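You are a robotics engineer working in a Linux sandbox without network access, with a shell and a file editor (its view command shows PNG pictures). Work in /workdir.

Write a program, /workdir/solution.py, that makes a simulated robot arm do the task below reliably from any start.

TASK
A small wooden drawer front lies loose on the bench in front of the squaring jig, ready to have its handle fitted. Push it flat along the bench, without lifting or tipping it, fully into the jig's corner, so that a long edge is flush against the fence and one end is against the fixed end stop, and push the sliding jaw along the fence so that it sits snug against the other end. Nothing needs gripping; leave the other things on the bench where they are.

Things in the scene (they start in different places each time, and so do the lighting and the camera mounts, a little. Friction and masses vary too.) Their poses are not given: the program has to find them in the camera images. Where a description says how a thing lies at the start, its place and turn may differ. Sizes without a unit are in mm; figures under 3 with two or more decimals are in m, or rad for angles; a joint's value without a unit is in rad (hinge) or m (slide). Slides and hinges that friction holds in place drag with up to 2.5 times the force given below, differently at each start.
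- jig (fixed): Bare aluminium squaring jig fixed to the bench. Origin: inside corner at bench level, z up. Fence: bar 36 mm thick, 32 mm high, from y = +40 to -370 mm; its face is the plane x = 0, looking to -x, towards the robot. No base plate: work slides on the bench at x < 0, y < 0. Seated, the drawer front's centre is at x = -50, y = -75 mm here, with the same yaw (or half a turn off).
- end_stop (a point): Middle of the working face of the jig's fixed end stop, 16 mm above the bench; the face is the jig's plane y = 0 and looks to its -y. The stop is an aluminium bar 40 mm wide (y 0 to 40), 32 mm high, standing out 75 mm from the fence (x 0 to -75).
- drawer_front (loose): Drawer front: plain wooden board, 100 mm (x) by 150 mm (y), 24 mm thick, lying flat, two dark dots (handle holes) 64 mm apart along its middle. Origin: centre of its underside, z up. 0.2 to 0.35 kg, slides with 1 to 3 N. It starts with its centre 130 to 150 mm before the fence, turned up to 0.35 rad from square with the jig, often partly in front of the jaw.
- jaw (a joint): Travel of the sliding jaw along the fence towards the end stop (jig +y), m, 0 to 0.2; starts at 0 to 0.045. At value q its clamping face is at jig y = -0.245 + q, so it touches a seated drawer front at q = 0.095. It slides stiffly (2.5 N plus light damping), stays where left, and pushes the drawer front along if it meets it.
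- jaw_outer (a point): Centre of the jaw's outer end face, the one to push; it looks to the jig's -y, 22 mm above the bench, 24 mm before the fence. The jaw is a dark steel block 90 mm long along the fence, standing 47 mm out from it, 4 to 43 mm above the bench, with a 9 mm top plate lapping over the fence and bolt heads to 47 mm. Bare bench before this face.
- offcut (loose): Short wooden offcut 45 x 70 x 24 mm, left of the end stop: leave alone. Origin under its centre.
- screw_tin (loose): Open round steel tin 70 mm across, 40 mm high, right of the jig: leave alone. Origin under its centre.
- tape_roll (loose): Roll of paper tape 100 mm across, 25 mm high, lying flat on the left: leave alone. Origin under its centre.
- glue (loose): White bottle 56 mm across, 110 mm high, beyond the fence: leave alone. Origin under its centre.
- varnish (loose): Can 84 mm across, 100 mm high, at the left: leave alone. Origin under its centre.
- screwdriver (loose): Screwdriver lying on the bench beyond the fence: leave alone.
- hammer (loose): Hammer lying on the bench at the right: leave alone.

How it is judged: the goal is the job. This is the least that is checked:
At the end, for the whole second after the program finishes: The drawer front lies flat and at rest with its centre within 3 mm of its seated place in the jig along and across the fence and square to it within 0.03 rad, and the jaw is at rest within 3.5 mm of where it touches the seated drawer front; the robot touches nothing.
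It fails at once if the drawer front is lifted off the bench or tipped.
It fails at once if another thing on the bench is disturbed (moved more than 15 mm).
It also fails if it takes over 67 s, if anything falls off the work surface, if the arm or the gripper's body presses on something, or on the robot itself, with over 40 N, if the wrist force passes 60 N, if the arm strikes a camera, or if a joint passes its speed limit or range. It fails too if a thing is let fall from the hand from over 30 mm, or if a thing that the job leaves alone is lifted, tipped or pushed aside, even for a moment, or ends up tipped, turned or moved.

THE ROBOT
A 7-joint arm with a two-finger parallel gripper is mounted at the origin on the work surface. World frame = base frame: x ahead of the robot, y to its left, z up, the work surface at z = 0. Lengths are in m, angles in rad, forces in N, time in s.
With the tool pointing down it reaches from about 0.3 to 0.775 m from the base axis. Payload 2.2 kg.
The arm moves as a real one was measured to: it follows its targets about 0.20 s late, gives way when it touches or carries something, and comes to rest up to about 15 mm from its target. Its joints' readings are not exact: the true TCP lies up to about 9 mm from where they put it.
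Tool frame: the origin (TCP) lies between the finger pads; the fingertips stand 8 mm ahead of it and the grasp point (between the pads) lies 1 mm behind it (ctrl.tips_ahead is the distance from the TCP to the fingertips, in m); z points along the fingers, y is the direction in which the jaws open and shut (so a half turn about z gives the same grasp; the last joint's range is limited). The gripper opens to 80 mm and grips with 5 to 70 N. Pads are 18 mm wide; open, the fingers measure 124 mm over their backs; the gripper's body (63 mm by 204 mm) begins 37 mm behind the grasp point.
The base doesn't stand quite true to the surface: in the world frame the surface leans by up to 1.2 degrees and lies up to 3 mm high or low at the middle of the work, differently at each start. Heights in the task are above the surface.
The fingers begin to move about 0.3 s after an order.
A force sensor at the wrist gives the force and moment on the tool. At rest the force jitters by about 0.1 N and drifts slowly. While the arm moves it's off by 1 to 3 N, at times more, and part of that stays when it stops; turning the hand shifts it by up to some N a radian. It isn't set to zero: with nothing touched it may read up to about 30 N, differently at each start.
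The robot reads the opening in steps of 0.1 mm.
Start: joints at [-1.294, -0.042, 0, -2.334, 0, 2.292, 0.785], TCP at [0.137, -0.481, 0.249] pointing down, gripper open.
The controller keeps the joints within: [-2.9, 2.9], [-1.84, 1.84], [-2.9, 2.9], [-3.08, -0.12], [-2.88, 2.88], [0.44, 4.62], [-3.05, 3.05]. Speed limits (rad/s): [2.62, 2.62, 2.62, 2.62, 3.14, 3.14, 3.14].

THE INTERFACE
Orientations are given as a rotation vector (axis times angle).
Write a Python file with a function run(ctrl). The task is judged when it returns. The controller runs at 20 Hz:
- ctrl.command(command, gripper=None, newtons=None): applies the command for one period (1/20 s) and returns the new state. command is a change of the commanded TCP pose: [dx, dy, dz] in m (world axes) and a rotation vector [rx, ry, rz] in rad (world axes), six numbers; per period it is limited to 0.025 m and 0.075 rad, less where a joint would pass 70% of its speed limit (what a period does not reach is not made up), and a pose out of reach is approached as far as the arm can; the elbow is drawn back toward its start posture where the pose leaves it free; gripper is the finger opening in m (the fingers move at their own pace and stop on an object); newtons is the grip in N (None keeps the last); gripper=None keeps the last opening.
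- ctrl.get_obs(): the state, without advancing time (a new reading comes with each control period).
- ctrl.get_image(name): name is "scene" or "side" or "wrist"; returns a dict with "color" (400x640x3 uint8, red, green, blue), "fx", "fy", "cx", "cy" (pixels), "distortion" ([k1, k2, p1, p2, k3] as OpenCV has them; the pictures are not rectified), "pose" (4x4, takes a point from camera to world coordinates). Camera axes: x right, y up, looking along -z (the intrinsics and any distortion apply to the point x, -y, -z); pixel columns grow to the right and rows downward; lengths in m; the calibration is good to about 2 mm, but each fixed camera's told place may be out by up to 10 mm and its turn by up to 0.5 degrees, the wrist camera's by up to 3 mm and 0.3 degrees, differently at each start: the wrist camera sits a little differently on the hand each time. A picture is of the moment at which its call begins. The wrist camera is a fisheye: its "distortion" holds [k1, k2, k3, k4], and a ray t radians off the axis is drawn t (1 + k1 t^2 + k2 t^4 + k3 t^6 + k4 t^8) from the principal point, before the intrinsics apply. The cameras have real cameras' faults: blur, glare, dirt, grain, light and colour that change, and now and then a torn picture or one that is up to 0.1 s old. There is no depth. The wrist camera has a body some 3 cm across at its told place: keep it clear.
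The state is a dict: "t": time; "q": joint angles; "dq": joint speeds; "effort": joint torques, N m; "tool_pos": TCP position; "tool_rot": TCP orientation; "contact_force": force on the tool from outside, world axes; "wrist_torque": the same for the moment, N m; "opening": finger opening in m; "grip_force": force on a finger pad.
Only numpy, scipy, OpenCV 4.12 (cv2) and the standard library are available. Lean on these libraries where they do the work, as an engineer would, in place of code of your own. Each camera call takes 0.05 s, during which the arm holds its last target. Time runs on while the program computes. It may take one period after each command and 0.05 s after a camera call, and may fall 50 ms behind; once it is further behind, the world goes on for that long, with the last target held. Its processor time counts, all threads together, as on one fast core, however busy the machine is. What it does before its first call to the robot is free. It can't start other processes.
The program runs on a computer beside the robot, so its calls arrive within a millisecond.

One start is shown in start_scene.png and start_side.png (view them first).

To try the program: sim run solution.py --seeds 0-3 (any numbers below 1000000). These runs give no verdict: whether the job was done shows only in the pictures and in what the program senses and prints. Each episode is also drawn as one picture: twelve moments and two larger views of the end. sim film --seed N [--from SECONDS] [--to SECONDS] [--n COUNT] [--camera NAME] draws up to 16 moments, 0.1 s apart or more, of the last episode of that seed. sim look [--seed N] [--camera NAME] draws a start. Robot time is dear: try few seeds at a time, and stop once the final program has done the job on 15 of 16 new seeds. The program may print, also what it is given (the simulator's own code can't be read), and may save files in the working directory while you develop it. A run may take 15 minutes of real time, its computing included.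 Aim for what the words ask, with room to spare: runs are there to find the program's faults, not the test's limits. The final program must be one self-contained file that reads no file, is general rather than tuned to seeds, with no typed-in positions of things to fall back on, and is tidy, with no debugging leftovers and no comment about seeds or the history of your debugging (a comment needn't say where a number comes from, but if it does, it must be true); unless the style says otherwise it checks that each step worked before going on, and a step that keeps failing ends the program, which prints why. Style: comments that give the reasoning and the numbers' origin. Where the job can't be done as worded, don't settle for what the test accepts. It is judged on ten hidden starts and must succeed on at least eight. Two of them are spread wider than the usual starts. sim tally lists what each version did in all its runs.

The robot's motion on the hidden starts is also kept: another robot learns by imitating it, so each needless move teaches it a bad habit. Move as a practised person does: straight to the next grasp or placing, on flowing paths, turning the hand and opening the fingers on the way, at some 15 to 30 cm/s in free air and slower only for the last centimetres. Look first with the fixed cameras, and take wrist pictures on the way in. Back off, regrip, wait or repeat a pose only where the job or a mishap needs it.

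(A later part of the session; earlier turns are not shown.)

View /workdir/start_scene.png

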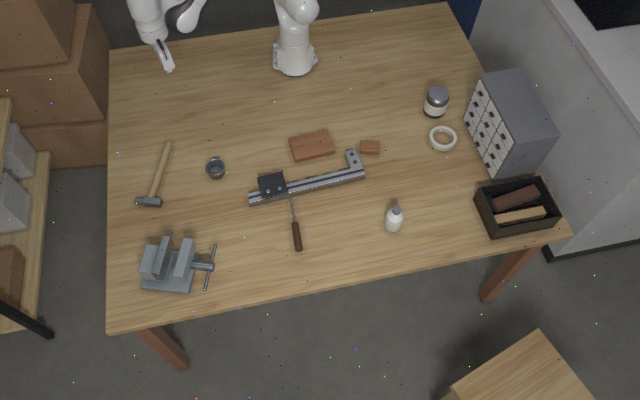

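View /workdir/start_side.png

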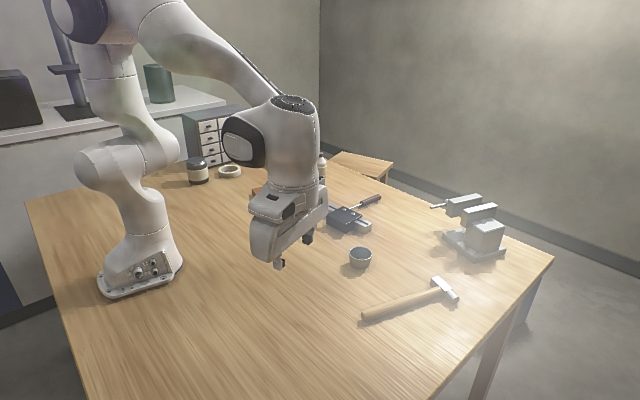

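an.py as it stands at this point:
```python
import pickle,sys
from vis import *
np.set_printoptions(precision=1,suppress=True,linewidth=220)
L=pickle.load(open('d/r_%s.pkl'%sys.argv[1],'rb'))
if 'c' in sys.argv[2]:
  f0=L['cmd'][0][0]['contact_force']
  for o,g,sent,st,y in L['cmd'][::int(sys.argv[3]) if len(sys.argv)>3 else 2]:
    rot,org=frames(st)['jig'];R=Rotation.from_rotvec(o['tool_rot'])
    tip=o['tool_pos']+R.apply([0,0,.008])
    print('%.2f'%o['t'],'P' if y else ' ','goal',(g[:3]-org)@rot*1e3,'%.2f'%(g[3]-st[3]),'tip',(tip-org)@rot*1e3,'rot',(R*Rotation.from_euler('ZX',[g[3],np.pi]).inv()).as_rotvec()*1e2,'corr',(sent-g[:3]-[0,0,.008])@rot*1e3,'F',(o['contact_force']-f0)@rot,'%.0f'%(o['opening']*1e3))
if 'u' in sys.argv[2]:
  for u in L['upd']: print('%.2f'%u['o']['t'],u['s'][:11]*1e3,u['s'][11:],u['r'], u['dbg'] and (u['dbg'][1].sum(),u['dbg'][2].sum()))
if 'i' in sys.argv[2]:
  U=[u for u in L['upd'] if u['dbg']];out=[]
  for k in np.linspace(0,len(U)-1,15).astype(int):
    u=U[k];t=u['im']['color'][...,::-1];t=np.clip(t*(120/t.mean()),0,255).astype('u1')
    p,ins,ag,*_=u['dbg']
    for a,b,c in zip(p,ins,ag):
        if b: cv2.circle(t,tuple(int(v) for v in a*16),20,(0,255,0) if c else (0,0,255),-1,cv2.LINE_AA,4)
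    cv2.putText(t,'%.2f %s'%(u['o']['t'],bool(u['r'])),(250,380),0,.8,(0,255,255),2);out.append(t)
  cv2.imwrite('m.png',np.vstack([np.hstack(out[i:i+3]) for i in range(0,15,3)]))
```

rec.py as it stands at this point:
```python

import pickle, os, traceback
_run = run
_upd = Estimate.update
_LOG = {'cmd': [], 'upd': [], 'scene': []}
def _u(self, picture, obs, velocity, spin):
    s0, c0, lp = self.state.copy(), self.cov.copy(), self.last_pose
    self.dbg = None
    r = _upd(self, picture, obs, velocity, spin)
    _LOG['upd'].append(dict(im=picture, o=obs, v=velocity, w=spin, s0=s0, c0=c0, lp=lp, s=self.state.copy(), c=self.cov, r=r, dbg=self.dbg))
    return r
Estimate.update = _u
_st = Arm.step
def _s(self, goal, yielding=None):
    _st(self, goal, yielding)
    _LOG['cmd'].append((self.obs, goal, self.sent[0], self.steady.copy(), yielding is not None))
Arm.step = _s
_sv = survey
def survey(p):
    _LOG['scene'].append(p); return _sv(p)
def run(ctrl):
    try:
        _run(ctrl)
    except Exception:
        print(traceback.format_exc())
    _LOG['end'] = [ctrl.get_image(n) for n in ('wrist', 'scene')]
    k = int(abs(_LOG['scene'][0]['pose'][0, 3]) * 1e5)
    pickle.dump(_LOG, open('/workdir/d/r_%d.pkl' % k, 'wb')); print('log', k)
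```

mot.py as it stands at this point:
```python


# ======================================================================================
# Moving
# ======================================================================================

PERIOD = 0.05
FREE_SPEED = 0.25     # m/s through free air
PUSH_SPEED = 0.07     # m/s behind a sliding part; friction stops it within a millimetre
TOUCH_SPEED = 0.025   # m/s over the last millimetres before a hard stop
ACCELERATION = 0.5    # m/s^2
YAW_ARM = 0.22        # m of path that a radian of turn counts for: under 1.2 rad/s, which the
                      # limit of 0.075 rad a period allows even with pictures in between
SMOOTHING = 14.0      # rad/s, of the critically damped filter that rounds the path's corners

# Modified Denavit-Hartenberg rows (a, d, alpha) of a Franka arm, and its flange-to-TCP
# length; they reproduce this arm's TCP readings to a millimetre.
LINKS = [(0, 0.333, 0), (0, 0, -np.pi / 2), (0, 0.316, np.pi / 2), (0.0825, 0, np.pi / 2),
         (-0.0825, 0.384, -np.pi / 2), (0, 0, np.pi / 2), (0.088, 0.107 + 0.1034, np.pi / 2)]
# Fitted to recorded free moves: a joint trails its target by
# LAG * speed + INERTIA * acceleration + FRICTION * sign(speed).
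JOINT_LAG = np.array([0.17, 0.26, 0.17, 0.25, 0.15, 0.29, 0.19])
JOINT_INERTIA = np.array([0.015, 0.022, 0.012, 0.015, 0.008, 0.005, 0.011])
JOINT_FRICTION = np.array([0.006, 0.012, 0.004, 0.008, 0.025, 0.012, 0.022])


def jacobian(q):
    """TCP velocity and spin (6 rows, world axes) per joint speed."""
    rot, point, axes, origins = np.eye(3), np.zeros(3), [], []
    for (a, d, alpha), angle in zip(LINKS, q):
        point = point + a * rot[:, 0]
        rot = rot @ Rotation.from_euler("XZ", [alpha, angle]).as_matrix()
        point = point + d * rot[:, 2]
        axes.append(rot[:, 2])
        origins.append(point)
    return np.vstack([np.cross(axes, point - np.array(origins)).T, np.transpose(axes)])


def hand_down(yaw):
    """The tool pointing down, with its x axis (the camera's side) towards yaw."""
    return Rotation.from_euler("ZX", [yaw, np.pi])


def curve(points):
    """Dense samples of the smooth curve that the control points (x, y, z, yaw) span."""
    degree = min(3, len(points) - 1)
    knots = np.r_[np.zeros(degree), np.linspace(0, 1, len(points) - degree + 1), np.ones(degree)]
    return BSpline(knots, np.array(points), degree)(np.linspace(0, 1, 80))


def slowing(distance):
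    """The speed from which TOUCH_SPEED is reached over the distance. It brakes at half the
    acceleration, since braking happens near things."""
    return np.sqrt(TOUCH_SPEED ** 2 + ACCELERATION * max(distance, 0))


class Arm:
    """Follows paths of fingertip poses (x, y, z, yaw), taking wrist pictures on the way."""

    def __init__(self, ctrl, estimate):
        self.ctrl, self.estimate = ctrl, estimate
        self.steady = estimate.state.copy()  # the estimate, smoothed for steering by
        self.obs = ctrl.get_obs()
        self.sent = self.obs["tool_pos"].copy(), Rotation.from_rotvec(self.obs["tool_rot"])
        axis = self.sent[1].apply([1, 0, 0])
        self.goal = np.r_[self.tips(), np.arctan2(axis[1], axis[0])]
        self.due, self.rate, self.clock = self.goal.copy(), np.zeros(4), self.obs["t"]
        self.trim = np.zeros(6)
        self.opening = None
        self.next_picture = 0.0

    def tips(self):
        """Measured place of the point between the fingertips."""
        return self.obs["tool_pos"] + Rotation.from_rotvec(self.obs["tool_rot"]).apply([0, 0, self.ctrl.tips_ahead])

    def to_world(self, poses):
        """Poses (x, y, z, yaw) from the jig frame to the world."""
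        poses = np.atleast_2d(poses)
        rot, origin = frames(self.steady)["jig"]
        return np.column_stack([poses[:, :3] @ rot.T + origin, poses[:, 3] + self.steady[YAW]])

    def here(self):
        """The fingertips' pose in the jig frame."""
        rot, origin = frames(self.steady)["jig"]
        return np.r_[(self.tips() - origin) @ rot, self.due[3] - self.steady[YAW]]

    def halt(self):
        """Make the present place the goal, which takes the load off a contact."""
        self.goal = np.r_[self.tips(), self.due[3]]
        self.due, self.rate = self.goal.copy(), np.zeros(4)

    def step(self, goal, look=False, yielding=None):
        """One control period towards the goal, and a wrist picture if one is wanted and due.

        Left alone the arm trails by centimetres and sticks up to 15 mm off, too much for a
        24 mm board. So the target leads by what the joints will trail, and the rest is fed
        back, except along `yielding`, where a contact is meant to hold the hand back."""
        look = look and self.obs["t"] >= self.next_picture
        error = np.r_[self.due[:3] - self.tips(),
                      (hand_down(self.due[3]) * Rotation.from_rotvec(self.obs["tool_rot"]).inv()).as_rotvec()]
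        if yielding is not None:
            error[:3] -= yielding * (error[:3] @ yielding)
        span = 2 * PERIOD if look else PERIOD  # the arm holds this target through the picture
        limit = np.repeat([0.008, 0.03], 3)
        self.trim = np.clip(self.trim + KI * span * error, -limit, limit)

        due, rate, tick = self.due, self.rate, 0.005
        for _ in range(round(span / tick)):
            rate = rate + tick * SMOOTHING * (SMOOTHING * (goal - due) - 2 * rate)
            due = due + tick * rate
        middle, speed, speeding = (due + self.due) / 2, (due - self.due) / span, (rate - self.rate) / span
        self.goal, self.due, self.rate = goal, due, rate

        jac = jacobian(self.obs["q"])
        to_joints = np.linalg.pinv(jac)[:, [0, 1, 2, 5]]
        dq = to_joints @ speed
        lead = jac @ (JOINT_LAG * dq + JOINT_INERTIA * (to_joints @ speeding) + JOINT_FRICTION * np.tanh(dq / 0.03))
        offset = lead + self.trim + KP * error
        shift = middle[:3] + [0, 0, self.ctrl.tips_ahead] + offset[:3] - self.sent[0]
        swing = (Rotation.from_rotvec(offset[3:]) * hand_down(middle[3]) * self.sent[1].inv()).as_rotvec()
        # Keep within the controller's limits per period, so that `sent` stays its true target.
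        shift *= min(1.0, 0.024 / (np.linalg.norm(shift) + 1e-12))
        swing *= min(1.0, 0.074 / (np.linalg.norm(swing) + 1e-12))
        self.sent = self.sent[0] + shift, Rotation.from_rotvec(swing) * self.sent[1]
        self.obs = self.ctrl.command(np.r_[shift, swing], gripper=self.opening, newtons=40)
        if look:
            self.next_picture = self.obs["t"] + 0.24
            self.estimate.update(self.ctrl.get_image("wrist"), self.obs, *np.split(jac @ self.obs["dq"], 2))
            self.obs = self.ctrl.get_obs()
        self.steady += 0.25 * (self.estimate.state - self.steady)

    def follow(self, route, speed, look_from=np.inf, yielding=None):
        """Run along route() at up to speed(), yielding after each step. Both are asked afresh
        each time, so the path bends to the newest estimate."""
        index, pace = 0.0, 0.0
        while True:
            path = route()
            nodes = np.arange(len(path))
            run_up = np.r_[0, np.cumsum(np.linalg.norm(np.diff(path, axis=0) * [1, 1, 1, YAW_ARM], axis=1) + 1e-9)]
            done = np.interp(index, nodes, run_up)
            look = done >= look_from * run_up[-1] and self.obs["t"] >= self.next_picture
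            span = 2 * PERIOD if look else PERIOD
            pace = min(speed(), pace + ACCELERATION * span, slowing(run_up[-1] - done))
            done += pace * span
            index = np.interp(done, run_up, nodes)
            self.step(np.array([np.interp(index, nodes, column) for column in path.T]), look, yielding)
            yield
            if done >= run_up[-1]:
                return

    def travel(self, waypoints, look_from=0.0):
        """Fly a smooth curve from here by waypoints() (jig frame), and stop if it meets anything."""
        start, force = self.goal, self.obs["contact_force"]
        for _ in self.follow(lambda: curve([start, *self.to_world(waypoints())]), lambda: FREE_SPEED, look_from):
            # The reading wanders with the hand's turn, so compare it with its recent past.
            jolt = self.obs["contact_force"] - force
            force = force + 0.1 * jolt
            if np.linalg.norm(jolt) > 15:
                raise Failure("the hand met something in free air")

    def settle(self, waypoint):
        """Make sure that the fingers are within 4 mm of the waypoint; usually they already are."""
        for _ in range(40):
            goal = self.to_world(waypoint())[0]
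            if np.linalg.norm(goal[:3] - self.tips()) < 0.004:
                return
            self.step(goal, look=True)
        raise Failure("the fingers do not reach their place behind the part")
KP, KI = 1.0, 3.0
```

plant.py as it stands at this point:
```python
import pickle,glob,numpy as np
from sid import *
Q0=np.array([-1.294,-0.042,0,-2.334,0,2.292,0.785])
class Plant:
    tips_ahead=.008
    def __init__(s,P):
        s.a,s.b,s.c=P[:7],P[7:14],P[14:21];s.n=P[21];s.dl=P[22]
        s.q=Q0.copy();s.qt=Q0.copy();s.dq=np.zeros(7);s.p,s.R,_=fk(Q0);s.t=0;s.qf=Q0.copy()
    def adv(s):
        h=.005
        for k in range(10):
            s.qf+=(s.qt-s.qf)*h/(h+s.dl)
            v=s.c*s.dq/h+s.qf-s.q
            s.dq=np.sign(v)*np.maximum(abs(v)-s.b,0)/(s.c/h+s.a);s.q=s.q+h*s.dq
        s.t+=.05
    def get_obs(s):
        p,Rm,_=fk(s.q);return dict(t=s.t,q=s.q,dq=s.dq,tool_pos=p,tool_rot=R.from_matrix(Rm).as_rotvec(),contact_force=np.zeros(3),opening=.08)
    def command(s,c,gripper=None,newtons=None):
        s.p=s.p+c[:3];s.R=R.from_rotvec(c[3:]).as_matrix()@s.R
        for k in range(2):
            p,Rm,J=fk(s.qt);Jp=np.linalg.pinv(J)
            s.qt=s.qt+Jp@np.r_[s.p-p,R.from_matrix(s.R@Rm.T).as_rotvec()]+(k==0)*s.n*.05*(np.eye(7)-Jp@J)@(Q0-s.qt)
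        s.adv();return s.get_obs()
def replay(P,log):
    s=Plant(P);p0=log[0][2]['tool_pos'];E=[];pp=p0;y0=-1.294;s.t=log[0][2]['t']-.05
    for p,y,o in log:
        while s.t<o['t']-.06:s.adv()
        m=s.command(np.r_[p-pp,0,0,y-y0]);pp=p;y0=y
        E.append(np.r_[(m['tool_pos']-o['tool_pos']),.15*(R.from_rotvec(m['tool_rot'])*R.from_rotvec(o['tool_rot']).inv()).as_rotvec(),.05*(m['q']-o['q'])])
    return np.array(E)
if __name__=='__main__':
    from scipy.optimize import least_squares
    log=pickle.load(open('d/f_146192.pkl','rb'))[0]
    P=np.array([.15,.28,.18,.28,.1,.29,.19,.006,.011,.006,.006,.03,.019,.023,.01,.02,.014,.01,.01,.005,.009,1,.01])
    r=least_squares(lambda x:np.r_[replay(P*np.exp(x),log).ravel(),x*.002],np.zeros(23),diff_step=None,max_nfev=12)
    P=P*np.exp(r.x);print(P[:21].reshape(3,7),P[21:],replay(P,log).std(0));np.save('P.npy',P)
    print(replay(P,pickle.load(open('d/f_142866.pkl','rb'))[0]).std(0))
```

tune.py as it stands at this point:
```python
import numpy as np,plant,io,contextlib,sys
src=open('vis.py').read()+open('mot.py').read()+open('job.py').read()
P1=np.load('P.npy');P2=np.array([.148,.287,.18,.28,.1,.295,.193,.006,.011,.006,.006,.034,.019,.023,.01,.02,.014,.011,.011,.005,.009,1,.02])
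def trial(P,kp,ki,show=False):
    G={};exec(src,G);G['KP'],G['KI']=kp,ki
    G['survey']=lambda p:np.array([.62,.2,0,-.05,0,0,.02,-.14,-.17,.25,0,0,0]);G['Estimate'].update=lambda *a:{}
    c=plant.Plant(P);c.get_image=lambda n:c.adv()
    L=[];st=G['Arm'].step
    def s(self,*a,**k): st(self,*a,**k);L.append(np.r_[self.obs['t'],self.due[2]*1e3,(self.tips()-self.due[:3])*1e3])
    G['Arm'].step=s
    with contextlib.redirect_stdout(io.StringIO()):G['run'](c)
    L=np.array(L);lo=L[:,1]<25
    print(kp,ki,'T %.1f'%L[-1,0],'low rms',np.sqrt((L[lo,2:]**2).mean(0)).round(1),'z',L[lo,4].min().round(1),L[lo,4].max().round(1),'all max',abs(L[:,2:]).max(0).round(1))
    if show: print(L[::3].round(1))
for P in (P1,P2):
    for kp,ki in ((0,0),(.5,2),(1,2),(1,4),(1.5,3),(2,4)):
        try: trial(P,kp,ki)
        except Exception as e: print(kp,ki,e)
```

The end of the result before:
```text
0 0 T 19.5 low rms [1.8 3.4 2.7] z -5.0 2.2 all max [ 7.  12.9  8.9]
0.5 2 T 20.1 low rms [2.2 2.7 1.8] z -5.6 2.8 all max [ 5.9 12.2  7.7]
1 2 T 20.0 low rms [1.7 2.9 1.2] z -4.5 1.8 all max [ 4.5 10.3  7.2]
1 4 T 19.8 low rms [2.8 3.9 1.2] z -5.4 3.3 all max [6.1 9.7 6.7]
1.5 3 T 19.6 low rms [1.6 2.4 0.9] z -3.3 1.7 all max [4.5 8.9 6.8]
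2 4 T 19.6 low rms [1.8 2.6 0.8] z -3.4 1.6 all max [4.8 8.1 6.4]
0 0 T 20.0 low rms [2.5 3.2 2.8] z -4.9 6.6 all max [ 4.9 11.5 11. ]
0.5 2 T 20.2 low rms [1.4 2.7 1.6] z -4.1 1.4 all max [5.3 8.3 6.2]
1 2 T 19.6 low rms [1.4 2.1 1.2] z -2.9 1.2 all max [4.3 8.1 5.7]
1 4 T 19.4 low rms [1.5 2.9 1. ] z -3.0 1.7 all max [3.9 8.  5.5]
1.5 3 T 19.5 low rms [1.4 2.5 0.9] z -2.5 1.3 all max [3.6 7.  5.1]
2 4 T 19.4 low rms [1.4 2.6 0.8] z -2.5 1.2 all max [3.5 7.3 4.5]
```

```bash
cd /workdir; sed -i 's/^KP, KI = 1.0, 3.0/KP, KI = 1.5, 3.0/' mot.py
python3 - <<'E'
s=open('rec.py').read()
s=s.replace("def _s(self, goal, yielding=None):\n    _st(self, goal, yielding)","def _s(self, goal, look=False, yielding=None):\n    _st(self, goal, look, yielding)").replace("(self.obs, goal, self.sent[0]","(self.obs, self.due, self.sent[0]")
open('rec.py','w').write(s)
E
cat vis.py mot.py job.py rec.py > dev.py; sim run dev.py --seeds 2; python3 an.py 146192 cui
```

View /workdir/m.png

```text
seed 2: ran (8.2 s)
  peaks (forces smoothed over 0.04 s; joint_speed as a share of its limit): {'wrist_N': 17.6, 'joint_speed': 0.4}
  printed:
    scores 0.21460004150867462 0.051694922149181366
    survey 0.05 [666.2, 246.1, 0.0, -80.0, 0.0, 0.0, 28.0, -131.7, -169.4, -175.0]
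    Traceback (most recent call last):
      File "/workdir/dev.py", line 627, in run
        _run(ctrl)
        ~~~~^^^^^^
      File "/workdir/dev.py", line 601, in run
        job.line_up(); show('lined')
        ~~~~~~~~~~~^^
      File "/workdir/dev.py", line 553, in line_up
        self.approach(target, lambda: [raised(target(), 0.18) - [0.03, 0.06, 0, 0], raised(target(), 0.12)], SPREAD, "board", 0.55)
        ~~~~~~~~~~~~~^^^^^^^^^^^^^^^^^^^^^^^^^^^^^^^^^^^^^^^^^^^^^^^^^^^^^^^^^^^^^^^^^^^^^^^^^^^^^^^^^^^^^^^^^^^^^^^^^^^^^^^^^^^^^^
      File "/workdir/dev.py", line 521, in approach
        arm.settle(target)
        ~~~~~~~~~~^^^^^^^^
      File "/workdir/dev.py", line 471, in settle
        raise Failure("the fingers do not reach their place behind the part")
    program.Failure: the fingers do not reach their place behind the part
    
    log 146192
seed 2 drawn, picture: /workdir/pics/film_10_2.png
1 run
0.10   goal [-469.5 -767.   241.6] -1.21 tip [-469.6 -767.2  241.6] rot [-0.1 -0.  -0.1] corr [1.  2.  0.4] F [0. 0. 0.] 80
0.20   goal [-468.6 -765.7  241.4] -1.21 tip [-469.3 -767.   241.6] rot [-0.1 -0.  -0.7] corr [5.6 9.  2.1] F [-0.7 -0.1  0. ] 80
0.30   goal [-466.4 -762.3  240.9] -1.18 tip [-466.7 -765.5  241.1] rot [ 0.   0.  -0.6] corr [10.6 17.3  2.7] F [-1.1 -0.7 -0.1] 80
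0.40   goal [-462.4 -756.3  240.1] -1.15 tip [-460.8 -759.9  239.6] rot [0.4 0.2 0.2] corr [11.8 25.6  3.1] F [-1.2 -0.7 -0.8] 78
0.50   goal [-456.6 -747.5  238.8] -1.10 tip [-453.  -749.9  238.2] rot [0.6 0.4 0.2] corr [10.1 30.9  3.3] F [ 0.2 -1.1 -0.1] 70
0.60   goal [-449.1 -736.   237.2] -1.03 tip [-445.8 -737.3  237.1] rot [ 0.2  0.4 -0.5] corr [ 9.1 33.3  2.2] F [-0.7  0.   0.1] 68
0.70   goal [-440.5 -722.9  235.3] -0.95 tip [-440.1 -723.2  236. ] rot [-0.3  0.3 -0.6] corr [11.3 32.9  0.2] F [1.3 0.6 0.9] 68
0.80   goal [-431.4 -709.2  233.3] -0.87 tip [-434.2 -708.6  234.3] rot [-0.3  0.4 -0.3] corr [16.7 31.6 -1.4] F [-1.  -0.   2.1] 68
0.90   goal [-422.2 -695.1  231.3] -0.79 tip [-424.5 -694.3  231.9] rot [ 0.   0.1 -0.4] corr [19.8 30.2 -1.9] F [ 0.5 -1.2  0.8] 68
1.00   goal [-412.9 -681.   229.2] -0.71 tip [-411.6 -680.8  229.1] rot [ 0.1 -0.  -0.6] corr [16.5 30.1 -1.6] F [0.1 0.8 1.5] 68
1.10   goal [-403.6 -666.8  227.1] -0.62 tip [-399.8 -667.3  226. ] rot [ 0.   0.1 -0.4] corr [10.3 30.9 -0.3] F [ 1.  -0.3  0.7] 68
1.20   goal [-394.2 -652.7  224.9] -0.54 tip [-392.1 -653.4  223.1] rot [ 0.2  0.4 -0.3] corr [ 8.2 31.4  1.3] F [-0.7 -0.3 -0.2] 68
1.30   goal [-384.9 -638.5  222.7] -0.46 tip [-386.8 -639.5  221.5] rot [ 0.4  0.3 -0.4] corr [12.8 31.8  2. ] F [ 0.  -1.7 -0.6] 68
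1.40   goal [-375.6 -624.2  220.5] -0.38 tip [-379.2 -625.6  221.1] rot [ 0.1 -0.1 -0.6] corr [18.7 32.6 -0. ] F [ 0.4 -1.6 -1.7] 68
1.50   goal [-366.2 -610.   218.3] -0.29 tip [-367.2 -610.3  220.5] rot [-0.5 -0.4 -0.5] corr [18.8 32.2 -3.6] F [ 0.6 -0.8 -0.7] 68
1.60   goal [-356.9 -595.7  216. ] -0.21 tip [-354.1 -593.5  217.8] rot [-0.7 -0.1 -0. ] corr [13.1 28.8 -5.7] F [ 0.7  2.  -0.1] 68
1.70   goal [-347.5 -581.4  213.7] -0.13 tip [-344.8 -578.1  213.3] rot [-0.2  0.3  0.1] corr [ 8.9 24.3 -4.2] F [ 1.   0.3 -0.9] 68
1.80   goal [-338.2 -567.1  211.3] -0.05 tip [-339.3 -566.7  209.1] rot [ 0.3  0.3 -0.3] corr [11.8 24.5 -1.5] F [-0.5  0.6 -0.5] 68
1.90   goal [-328.8 -552.8  208.8] 0.04 tip [-333.  -557.1  206.7] rot [ 0.3 -0.  -0.7] corr [18.4 31.6 -1. ] F [-1.6 -1.   1.8] 68
2.00   goal [-319.4 -538.4  206.4] 0.12 tip [-322.2 -543.4  205.8] rot [ 0.  -0.2 -0.6] corr [21.  38.6 -4.9] F [-2.9  0.4 -0.3] 68
2.10   goal [-310.  -524.   203.8] 0.20 tip [-308.3 -522.6  204.7] rot [-0.2  0.1 -0.1] corr [ 16.   35.4 -10.8] F [ 1.1  0.5 -0.6] 68
2.20   goal [-300.6 -509.6  201.2] 0.28 tip [-297.4 -500.9  201.8] rot [-0.1  0.5  0.5] corr [ 11.4  21.2 -11.7] F [ 0.3  3.4 -0.8] 68
2.30   goal [-291.2 -495.2  198.5] 0.36 tip [-291.6 -487.9  197.5] rot [-0.1  0.3  0.4] corr [15.5 11.3 -7.6] F [ 0.9  1.9 -0.2] 68
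2.40   goal [-281.8 -480.7  195.7] 0.44 tip [-286.8 -483.5  194.6] rot [-0.4 -0.4 -0.3] corr [24.1 19.4 -5.2] F [-1.9  0.4  0.3] 68
2.55   goal [-268.4 -449.6  193.1] 0.57 tip [-274.6 -460.1  194.4] rot [-0.4 -0.8 -1.2] corr [ 35.2  34.1 -10.5] F [-2.2 -1.4  1.2] 68
2.65   goal [-259.7 -434.4  190.6] 0.65 tip [-260.1 -433.9  193.9] rot [-0.2 -0.5 -0.5] corr [ 33.   28.1 -14.6] F [-0.7  0.6 -0.5] 68
2.80   goal [-244.5 -413.   183.6] 0.78 tip [-239.7 -400.3  185.6] rot [-0.1 -0.4  1.5] corr [ 22.6   8.7 -15.6] F [-0.6  2.2 -1.7] 68
2.90   goal [-236.1 -399.2  179.1] 0.85 tip [-233.5 -392.3  176.9] rot [-0.3 -0.6  2.7] corr [19.9  0.8 -8.9] F [-1.1  3.  -0.9] 68
3.00   goal [-226.7 -386.   175.3] 0.93 tip [-230.2 -392.1  171.3] rot [ 0.1 -0.2  0.3] corr [26.6 17.6 -4.2] F [-1.  -1.1 -0.1] 68
3.15   goal [-211.  -363.6  168. ] 1.05 tip [-214.3 -377.7  169.7] rot [-0.  -0.7 -1.8] corr [32.4 38.6 -5.3] F [ 0.2 -2.   1.4] 68
3.25   goal [-201.6 -350.2  163.6] 1.13 tip [-199.2 -351.8  168.8] rot [-0.4 -1.  -0.6] corr [ 28.6  41.3 -17.8] F [-1.5 -1.2  1. ] 68
3.40   goal [-185.2 -328.5  155.2] 1.25 tip [-184.4 -311.5  159.1] rot [-0.2  0.2  2.1] corr [ 20.4  17.8 -29.3] F [-0.4  3.1  1.5] 68
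3.50   goal [-175.9 -315.2  148.4] 1.32 tip [-179.1 -302.6  146.6] rot [0.6 1.1 2.5] corr [ 25.5   3.2 -32.1] F [-1.1  2.8  0.2] 68
3.60   goal [-167.2 -300.5  137.3] 1.37 tip [-171.4 -305.5  134.8] rot [1.  0.6 0.6] corr [ 26.6  17.7 -42.9] F [-1.5 -0.7  0.8] 68
3.75   goal [-157.1 -281.8  109.8] 1.41 tip [-155.  -297.9  114.1] rot [ 0.5 -0.6 -1.2] corr [ 19.   33.8 -46.2] F [-0.4 -1.2  2. ] 68
3.85   goal [-153.9 -274.9   91.8] 1.42 tip [-148.3 -276.5   93.9] rot [ 0.3 -1.  -0.9] corr [  6.3  28.7 -53.3] F [-0.4 -0.6  3.7] 68
4.00   goal [-151.  -269.7   62.6] 1.42 tip [-152.8 -245.7   56.8] rot [0.9 0.1 1.3] corr [  2.   -5.5 -40.7] F [ 0.   6.4 -0.7] 68
4.10   goal [-150.  -268.5   47.5] 1.42 tip [-156.5 -251.7   35.8] rot [1.1 0.7 0.8] corr [ 15.6 -34.9 -13.3] F [-1.7  2.2 -2.1] 68
4.20   goal [-149.8 -267.9   35.4] 1.42 tip [-152.3 -274.2   27. ] rot [ 0.2  0.  -1.7] corr [ 17.5 -13.6  -2.9] F [-2.   0.3 -0.9] 68
4.35   goal [-149.8 -267.6   20.4] 1.42 tip [-139.8 -291.    29.1] rot [-1.1 -1.7 -1.8] corr [ 4.3 26.8 -7.5] F [-0.2 -2.4  0.4] 68
4.45   goal [-149.8 -267.6   15.5] 1.42 tip [-139.9 -274.7   26.5] rot [-0.7 -1.4  1.3] corr [-11.7  31.7 -18.1] F [ 0.  -0.2  1.3] 68
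4.60   goal [-149.9 -267.5   13.3] 1.42 tip [-153.7 -241.9   10.6] rot [0.1 1.5 3. ] corr [-12.6  -4.7 -16.6] F [-0.6  4.6  0.5] 68
4.70   goal [-149.9 -267.4   13. ] 1.42 tip [-160.2 -245.8    1.6] rot [0.1 2.5 1.4] corr [  8.3 -40.2   7.7] F [-16.3  21.9  29.3] 68
4.80   goal [-149.9 -267.4   12.9] 1.42 tip [-154.8 -261.7    3.9] rot [-0.3  0.8 -0.7] corr [ 13.8 -33.8  18.6] F [-1.1  3.4 -1.9] 68
4.95   goal [-149.9 -267.4   12.9] 1.42 tip [-139.3 -298.3   17.4] rot [-1.1 -2.  -1.8] corr [ 0.6  5.1 12.3] F [ 0.2 -3.2 -0.1] 68
5.05   goal [-149.9 -267.4   12.9] 1.42 tip [-138.9 -296.9   22.5] rot [-1.1 -1.3 -0.6] corr [-16.7  46.5  -4.5] F [-1.4 -3.8  0.7] 68
5.20   goal [-149.9 -267.4   13. ] 1.42 tip [-151.6 -250.3   16. ] rot [0.7 1.6 2.8] corr [-18.3  34.8 -14.6] F [ 0.1  2.1 -1.8] 68
5.30   goal [-149.9 -267.4   13. ] 1.42 tip [-161.8 -226.     7.7] rot [0.9 2.2 2.8] corr [ -5.  -10.7  -6.8] F [-2.4  5.4 -1.8] 68
5.40   goal [-149.9 -267.4   13. ] 1.42 tip [-162.6 -231.8    3.4] rot [0.  0.9 0.7] corr [ 11.7 -53.7   6.2] F [-3.3  6.7 -1. ] 68
5.55   goal [-149.9 -267.4   13. ] 1.42 tip [-146.3 -287.7    9.3] rot [-1.3 -1.1 -2.4] corr [ 14.9 -37.9  16.9] F [-2.5  0.8 -0.2] 68
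5.65   goal [-149.9 -267.4   13. ] 1.42 tip [-135.3 -322.    18.2] rot [-1.3 -1.4 -2.2] corr [ 1.2  7.8 11.3] F [ 0.4 -5.4  0.3] 68
5.80   goal [-149.9 -267.4   13. ] 1.42 tip [-136.9 -298.8   21. ] rot [0.8 0.1 1.4] corr [-13.5  52.3   1.3] F [ 1.8 -3.4  0.1] 68
5.90   goal [-149.9 -267.4   13. ] 1.42 tip [-146.9 -250.3   17.2] rot [1.6 1.6 3.5] corr [-22.5  30.9 -10.5] F [ 1.9 -0.6  1. ] 68
6.00   goal [-149.9 -267.4   13. ] 1.42 tip [-160.1 -216.5   11. ] rot [0.7 1.3 1.9] corr [-12.4 -15.9  -7.1] F [-1.7  5.9 -0.3] 68
6.15   goal [-149.9 -267.4   13. ] 1.42 tip [-164.7 -240.9    5.4] rot [-1.2  0.1 -1.7] corr [  8.6 -56.7   3.8] F [-1.8  5.1 -1.1] 68
6.25   goal [-149.9 -267.4   13. ] 1.42 tip [-156.7 -283.8    7.7] rot [-1.4 -0.6 -2.6] corr [ 18.1 -24.1  13.3] F [-2.5 -2.7 -0. ] 68
6.40   goal [-149.9 -267.4   13. ] 1.42 tip [-138.8 -316.    18.4] rot [-0.  -0.9 -0.4] corr [ 9.6 23.  10.2] F [-0.1 -7.   0.5] 68
6.50   goal [-149.9 -267.4   13. ] 1.42 tip [-134.8 -290.1   21.1] rot [ 1.1 -0.9  1.9] corr [-15.8  59.8  -4.7] F [ 1.3 -2.6  1.5] 68
6.60   goal [-149.9 -267.4   13. ] 1.42 tip [-140.9 -248.2   18.7] rot [1.3 0.1 1.9] corr [-26.2  17.8 -11.8] F [ 1.4 -0.7  0.5] 68
6.75   goal [-149.9 -267.4   13. ] 1.42 tip [-166.  -220.8    6.2] rot [-0.3  2.   0.7] corr [-14.4 -27.8  -6.9] F [-0.8  6.7 -0.5] 68
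2.45 [ 667.3  228.4   -3.4  -75.4   -1.3    2.5   28.  -131.5 -171.1 -168.5  -14.7] [0.  0.1] {'jig': 0, 'jaw': 0, 'board': 22} (np.int64(23), np.int64(22))
2.75 [ 669.6  224.3    0.1  -74.1   -1.7   -0.9   28.  -132.5 -169.9 -169.1   -3.8] [-0.  -0.3] {'jig': 3, 'jaw': 0, 'board': 21} (np.int64(25), np.int64(24))
3.05 [ 671.   222.1    2.2  -75.1   -4.    -3.1   29.7 -132.5 -170.7 -168.     4. ] [ 0.7 -0.1] {'jig': 18, 'jaw': 6, 'board': 17} (np.int64(43), np.int64(41))
3.35 [ 675.8  224.6    3.1  -84.9  -14.3   -1.7   28.4 -134.6 -169.6 -155.7    1.2] [ 0.3 -0.9] {'jig': 22, 'jaw': 15, 'board': 29} (np.int64(80), np.int64(66))
3.65 [ 679.8  223.3    4.6  -96.1  -26.1    3.5   27.9 -135.5 -169.7 -152.8   -2. ] [-0.  -0.6] {'jig': 35, 'jaw': 17, 'board': 36} (np.int64(95), np.int64(88))
3.95 [ 678.5  224.4    6.1  -98.8  -22.5    1.4   27.5 -135.2 -170.3 -152.7    4. ] [1.3 0.5] {'jig': 19, 'jaw': 7, 'board': 26} (np.int64(83), np.int64(52))
4.25 [ 679.1  224.4    6.6 -101.9  -23.4   -1.3   27.1 -135.1 -170.5 -151.3   -6.9] [ 1.2 -0.1] {'jig': 10, 'jaw': 4, 'board': 19} (np.int64(57), np.int64(33))
4.55 [ 679.1  224.4    6.6 -101.9  -23.4   -1.3   27.1 -135.1 -170.5 -151.3    0. ] [0. 0.] {} (np.int64(55), np.int64(29))
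4.85 [ 679.1  224.4    6.6 -101.9  -23.4   -1.3   27.1 -135.1 -170.5 -151.3    0. ] [0. 0.] {} (np.int64(64), np.int64(23))
5.15 [ 679.1  224.4    6.6 -101.9  -23.4   -1.3   27.1 -135.1 -170.5 -151.3    0. ] [0. 0.] {} (np.int64(61), np.int64(24))
5.45 [ 679.1  224.4    6.6 -101.9  -23.4   -1.3   27.1 -135.1 -170.5 -151.3    0. ] [0. 0.] {} (np.int64(35), np.int64(15))
5.75 [ 679.1  224.4    6.6 -101.9  -23.4   -1.3   27.1 -135.1 -170.5 -151.3    0. ] [0. 0.] {} (np.int64(49), np.int64(13))
6.05 [ 679.1  224.4    6.6 -101.9  -23.4   -1.3   27.1 -135.1 -170.5 -151.3    0. ] [0. 0.] {} (np.int64(58), np.int64(28))
6.35 [ 679.1  224.4    6.6 -101.9  -23.4   -1.3   27.1 -135.1 -170.5 -151.3    0. ] [0. 0.] {} (np.int64(44), np.int64(7))
6.65 [ 679.1  224.4    6.6 -101.9  -23.4   -1.3   27.1 -135.1 -170.5 -151.3    0. ] [0. 0.] {} (np.int64(48), np.int64(11))
```

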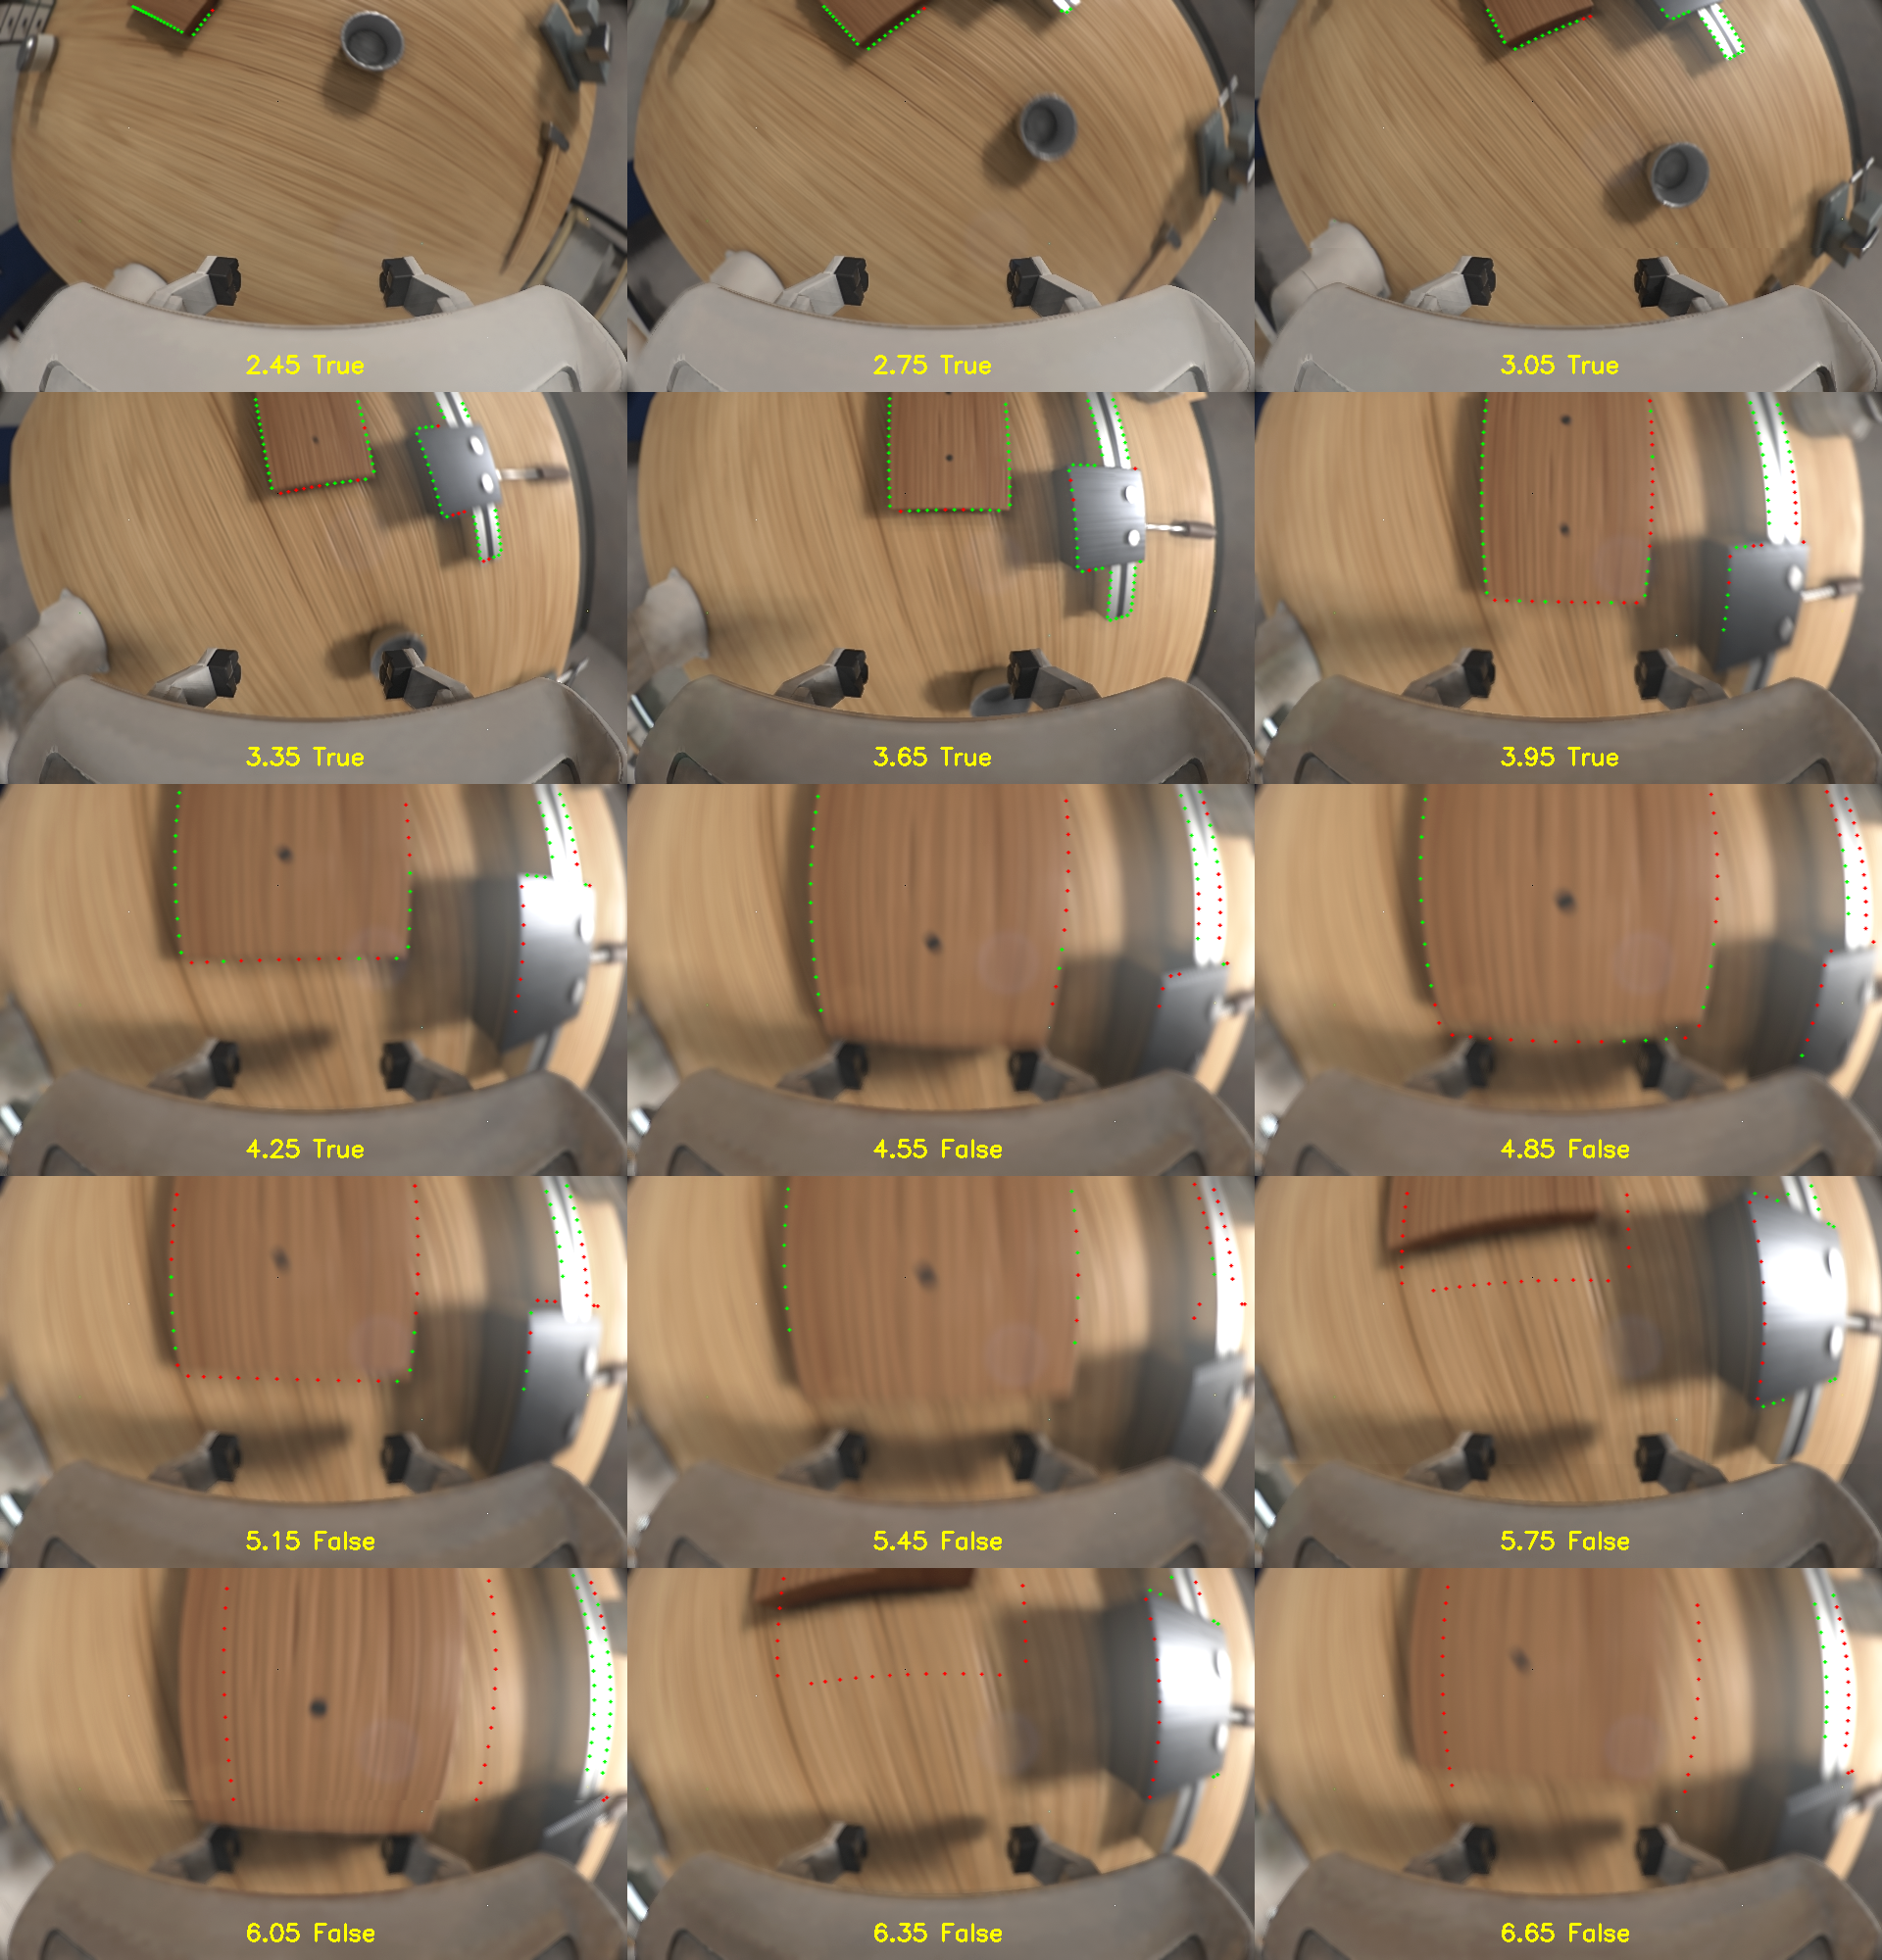

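```bash
cd /workdir; cat > probe2.py <<'E'
import numpy as np, pickle
from scipy.ndimage import gaussian_filter1d
def run(ctrl):
    o=ctrl.get_obs(); log=[]
    C=[np.r_[np.array([.33,.46,-.07])/50,0,0,1.294/50]]*50+[np.zeros(6)]*8
    for ax,a in ((2,-.03),(2,.03),(0,.03),(0,-.03),(1,.03),(1,-.03)):
        C+=[np.eye(6)[ax]*a/2]*2+[np.zeros(6)]*9
    for ax,a in ((1,.06),(0,.06),(2,-.06)):
        C+=[np.eye(6)[ax]*a/20]*20
    r=gaussian_filter1d(np.random.default_rng(0).normal(size=(80,6)),2.5,axis=0)*[.035,.035,.025,.1,.1,.3]*np.hanning(80)[:,None]**.3
    C+=list(np.diff(r,axis=0))+[np.zeros(6)]*8
    for c in C: log.append((c,ctrl.command(c)))
    pickle.dump((o,log),open('/workdir/d/id.pkl','wb'))
E
sim run probe2.py --seeds 3
python3 - <<'E'
s=open('plant.py').read()
s=s.replace("s.qf=Q0.copy()","s.H=[Q0.copy()]*60;s.mc=P[23]")
s=s.replace("            s.qf+=(s.qt-s.qf)*h/(h+s.dl)\n","            s.H=s.H[1:]+[s.qt];n=min(s.dl/h,57);i=int(n);s.qf=s.H[-1-i]*(1-n+i)+s.H[-2-i]*(n-i)\n")
s=s[:s.index('def replay')]+'''
def replay(P,o0,log):
    s=Plant(P);E=[]
    for c,o in log:
        m=s.command(c)
        E.append(np.r_[(m['tool_pos']-o['tool_pos']),.15*(R.from_rotvec(m['tool_rot'])*R.from_rotvec(o['tool_rot']).inv()).as_rotvec(),.02*(m['q']-o['q']),.03*fk(o['q'])[2][:3]@(m['dq']-o['dq'])])
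    return np.array(E)
if __name__=='__main__':
    from scipy.optimize import least_squares
    o0,log=pickle.load(open('d/id.pkl','rb'))
    for c,o in log[56:125]: print(round(o['t'],2),c[:3],o['tool_pos']*1e3)
    P=np.array([.1,.2,.1,.2,.1,.2,.12,.006,.011,.006,.006,.03,.019,.023,.01,.015,.01,.01,.005,.005,.005,.6,.062,1])
    r=least_squares(lambda x:np.r_[replay(P*np.exp(x),o0,log).ravel(),x*.003],np.zeros(24),max_nfev=12)
    P=P*np.exp(r.x);print(P[:21].reshape(3,7),P[21:],replay(P,o0,log).std(0));np.save('P.npy',P)
'''
open('plant.py','w').write(s)
E
OMP_NUM_THREADS=1 python3 plant.py
```

```text
seed 3: ran (14.85 s)
  peaks (forces smoothed over 0.04 s; joint_speed as a share of its limit): {'wrist_N': 1.75, 'joint_speed': 0.19}
seed 3 drawn, picture: /workdir/pics/film_11_3.png
1 run
2.85 [0. 0. 0.] [458.9199 -16.8259 181.4451]
2.9 [0. 0. 0.] [459.4794 -17.4566 180.7349]
2.95 [-0.    -0.    -0.015] [459.7908 -18.4444 180.275 ]
3.0 [-0.    -0.    -0.015] [459.981  -19.4355 179.9035]
3.05 [0. 0. 0.] [460.762  -20.4512 178.6805]
3.1 [0. 0. 0.] [462.1213 -21.3329 175.3307]
3.15 [0. 0. 0.] [462.9052 -21.6574 170.0462]
3.2 [0. 0. 0.] [463.1087 -21.5657 164.2553]
3.25 [0. 0. 0.] [462.9534 -21.3609 158.9446]
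3.3 [0. 0. 0.] [462.6714 -21.1861 154.6821]
3.35 [0. 0. 0.] [462.4032 -21.0688 151.6484]
3.4 [0. 0. 0.] [462.2191 -20.9906 149.7847]
3.45 [0. 0. 0.] [462.1356 -20.934  148.8914]
3.5 [0.    0.    0.015] [462.1274 -20.8811 148.6915]
3.55 [0.    0.    0.015] [462.2482 -20.7552 148.7179]
3.6 [0. 0. 0.] [463.088  -20.6527 149.619 ]
3.65 [0. 0. 0.] [464.5436 -20.8228 152.6099]
3.7 [0. 0. 0.] [466.2343 -21.2294 157.2971]
3.75 [0. 0. 0.] [467.7728 -21.6479 162.3413]
3.8 [0. 0. 0.] [468.7819 -21.9531 166.7822]
3.85 [0. 0. 0.] [469.2012 -22.0982 170.1623]
3.9 [0. 0. 0.] [469.3183 -22.1087 172.4933]
3.95 [0. 0. 0.] [469.375  -22.0471 173.9304]
4.0 [0. 0. 0.] [469.3966 -21.9802 174.628 ]
4.05 [0.015 0.    0.   ] [469.3893 -21.9454 174.777 ]
4.1 [0.015 0.    0.   ] [469.3922 -21.977  174.7848]
4.15 [0. 0. 0.] [470.4662 -21.9778 175.4666]
4.2 [0. 0. 0.] [474.0367 -21.7422 177.2841]
4.25 [0. 0. 0.] [479.055  -21.3826 179.4866]
4.3 [0. 0. 0.] [483.752  -21.1099 181.1691]
4.35 [0. 0. 0.] [487.4031 -20.9911 182.007 ]
4.4 [0. 0. 0.] [489.9028 -20.9999 182.0528]
4.45 [0. 0. 0.] [491.442  -21.0858 181.5569]
4.5 [0. 0. 0.] [492.2893 -21.1924 180.7904]
4.55 [0. 0. 0.] [492.6713 -21.2843 179.9843]
4.6 [-0.015 -0.    -0.   ] [492.7988 -21.3471 179.2982]
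4.65 [-0.015 -0.    -0.   ] [492.7529 -21.3833 178.8066]
4.7 [0. 0. 0.] [491.8678 -21.4674 178.179 ]
4.75 [0. 0. 0.] [488.9172 -21.6422 176.6378]
4.8 [0. 0. 0.] [484.5051 -21.8726 174.7305]
4.85 [0. 0. 0.] [480.3352 -22.0627 173.2802]
4.9 [0. 0. 0.] [477.1161 -22.1849 172.5424]
4.95 [0. 0. 0.] [474.9482 -22.2432 172.4383]
5.0 [0. 0. 0.] [473.6383 -22.2627 172.7496]
5.05 [0. 0. 0.] [472.9297 -22.2593 173.2605]
5.1 [0. 0. 0.] [472.5816 -22.2507 173.7827]
5.15 [0.    0.015 0.   ] [472.4293 -22.2498 174.224 ]
5.2 [0.    0.015 0.   ] [472.3716 -22.0723 174.5278]
5.25 [0. 0. 0.] [472.4168 -20.2245 174.6529]
5.3 [0. 0. 0.] [472.577  -15.4184 174.6453]
5.35 [0. 0. 0.] [472.7165  -8.5875 174.6189]
5.4 [0. 0. 0.] [472.748   -1.7361 174.5923]
5.45 [0. 0. 0.] [472.6658   3.8263 174.5673]
5.5 [0. 0. 0.] [472.5231   7.6322 174.5572]
5.55 [0. 0. 0.] [472.38     9.7297 174.5596]
5.6 [0. 0. 0.] [472.2814  10.4743 174.5704]
5.65 [0. 0. 0.] [472.2315  10.3013 174.5755]
5.7 [-0.    -0.015 -0.   ] [472.2264   9.5968 174.5706]
5.75 [-0.    -0.015 -0.   ] [472.2388   8.5399 174.5636]
5.8 [0. 0. 0.] [472.2538   5.894  174.5706]
5.85 [0. 0. 0.] [472.2884   0.4555 174.6148]
5.9 [0. 0. 0.] [472.2485  -6.5155 174.6283]
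5.95 [0. 0. 0.] [472.1072 -12.9513 174.6037]
6.0 [0. 0. 0.] [471.9461 -17.7665 174.5892]
6.05 [0. 0. 0.] [471.8263 -20.6734 174.5818]
6.1 [0. 0. 0.] [471.7638 -21.9457 174.5734]
6.15 [0. 0. 0.] [471.7538 -22.1638 174.5733]
6.2 [0. 0. 0.] [471.7583 -22.1056 174.5748]
6.25 [0.    0.003 0.   ] [471.7597 -22.0953 174.5776]
[[0.1087 0.2106 0.1143 0.19   0.246  0.2398 0.1613]
 [0.0033 0.0103 0.0025 0.0104 0.0126 0.012  0.0209]
 [0.0106 0.0131 0.0081 0.0063 0.0031 0.002  0.0041]] [8.5186 0.0834 1.    ] [0.0025 0.0014 0.0023 0.0009 0.0009 0.0011 0.0037 0.0005 0.0036 0.0002 0.0026 0.0002 0.0018 0.0003 0.0004 0.0004]
```

```bash
cd /workdir; python3 - <<'E'
s=open('mot.py').read()
a=s.index('# Fitted to recorded');b=s.index('def jacobian')
s=s[:a]+'''# Fitted to recorded free moves and rounded: after a dead time, a joint trails its target
# by LAG * speed + INERTIA * acceleration + FRICTION * sign(speed).
DEAD_TIME = 0.08
JOINT_LAG = np.array([0.11, 0.20, 0.11, 0.19, 0.18, 0.23, 0.15])
JOINT_INERTIA = np.array([0.010, 0.013, 0.008, 0.006, 0.003, 0.002, 0.004])
JOINT_FRICTION = np.array([0.004, 0.010, 0.003, 0.009, 0.016, 0.012, 0.020])


'''+s[b:]
s=s.replace('''        error = np.r_[self.due[:3] - self.tips(),
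                      (hand_down(self.due[3]) *''','''        expected = self.due - DEAD_TIME * self.recent_speed
        error = np.r_[expected[:3] - self.tips(),
                      (hand_down(expected[3]) *''')
s=s.replace("self.goal, self.due, self.rate = goal, due, rate","self.goal, self.due, self.rate, self.recent_speed = goal, due, rate, speed")
s=s.replace('''        self.goal = np.r_[self.tips(), np.arctan2(axis[1], axis[0])]
        self.due, self.rate, self.clock = self.goal.copy(), np.zeros(4), self.obs["t"]
''','''        self.goal = self.due = np.r_[self.tips(), np.arctan2(axis[1], axis[0])]
        self.rate = self.recent_speed = np.zeros(4)
''')
s=s.replace('''        self.goal = np.r_[self.tips(), self.due[3]]
        self.due, self.rate = self.goal.copy(), np.zeros(4)
''','''        self.goal = self.due = np.r_[self.tips(), self.due[3]]
        self.rate = self.recent_speed = np.zeros(4)
''')
open('mot.py','w').write(s)
s=open('tune.py').read()
s=s.replace("P2=np.array([.148,.287,.18,.28,.1,.295,.193,.006,.011,.006,.006,.034,.019,.023,.01,.02,.014,.011,.011,.005,.009,1,.02])","P2=P1.copy();P2[7:14]*=1.5;P2[21]=.6;P2[14:21]*=1.4")
s=s.replace("(self.tips()-self.due[:3])","(self.tips()-self.due[:3]+.08*self.recent_speed[:3])").replace("((0,0),(.5,2),(1,2),(1,4),(1.5,3),(2,4))","((0,0),(0,1.5),(.3,1),(.3,2),(.5,1.5),(.5,3),(.8,2),(1.5,3))")
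open('tune.py','w').write(s)
E
OMP_NUM_THREADS=1 python3 tune.py
```

```text
0 0 T 19.7 low rms [0.8 1.1 1.6] z -3.2 3.1 all max [2.7 7.  7.6]
0 1.5 T 19.5 low rms [0.8 1.5 1.3] z -3.5 1.7 all max [2.8 7.7 6.2]
0.3 1 T 19.5 low rms [0.7 1.2 1.1] z -2.6 1.4 all max [2.8 6.7 5.7]
0.3 2 T 19.4 low rms [0.7 1.4 1. ] z -3.1 1.7 all max [2.8 6.6 5.3]
0.5 1.5 T 19.4 low rms [0.7 1.2 0.9] z -2.3 1.5 all max [2.6 5.9 5. ]
0.5 3 T 19.4 low rms [0.7 1.4 0.7] z -2.8 1.7 all max [2.8 5.9 4.4]
0.8 2 T 19.4 low rms [0.7 1.  0.7] z -2.1 1.6 all max [2.7 5.1 4.2]
1.5 3 the fingers do not reach their place behind the part
0 0 the fingers do not reach their place behind the part
0 1.5 the fingers do not reach their place behind the part
0.3 1 the fingers do not reach their place behind the part
0.3 2 the fingers do not reach their place behind the part
0.5 1.5 T 22.6 low rms [4.8 2.5 2.2] z -5.1 7.3 all max [9.  6.1 7.6]
0.5 3 T 20.2 low rms [2.  2.6 1.9] z -7.4 3.2 all max [6.2 6.6 7.5]
0.8 2 T 19.6 low rms [1.8 2.3 1.5] z -5.6 2.6 all max [5.9 5.8 7.6]
1.5 3 the fingers do not reach their place behind the part
```

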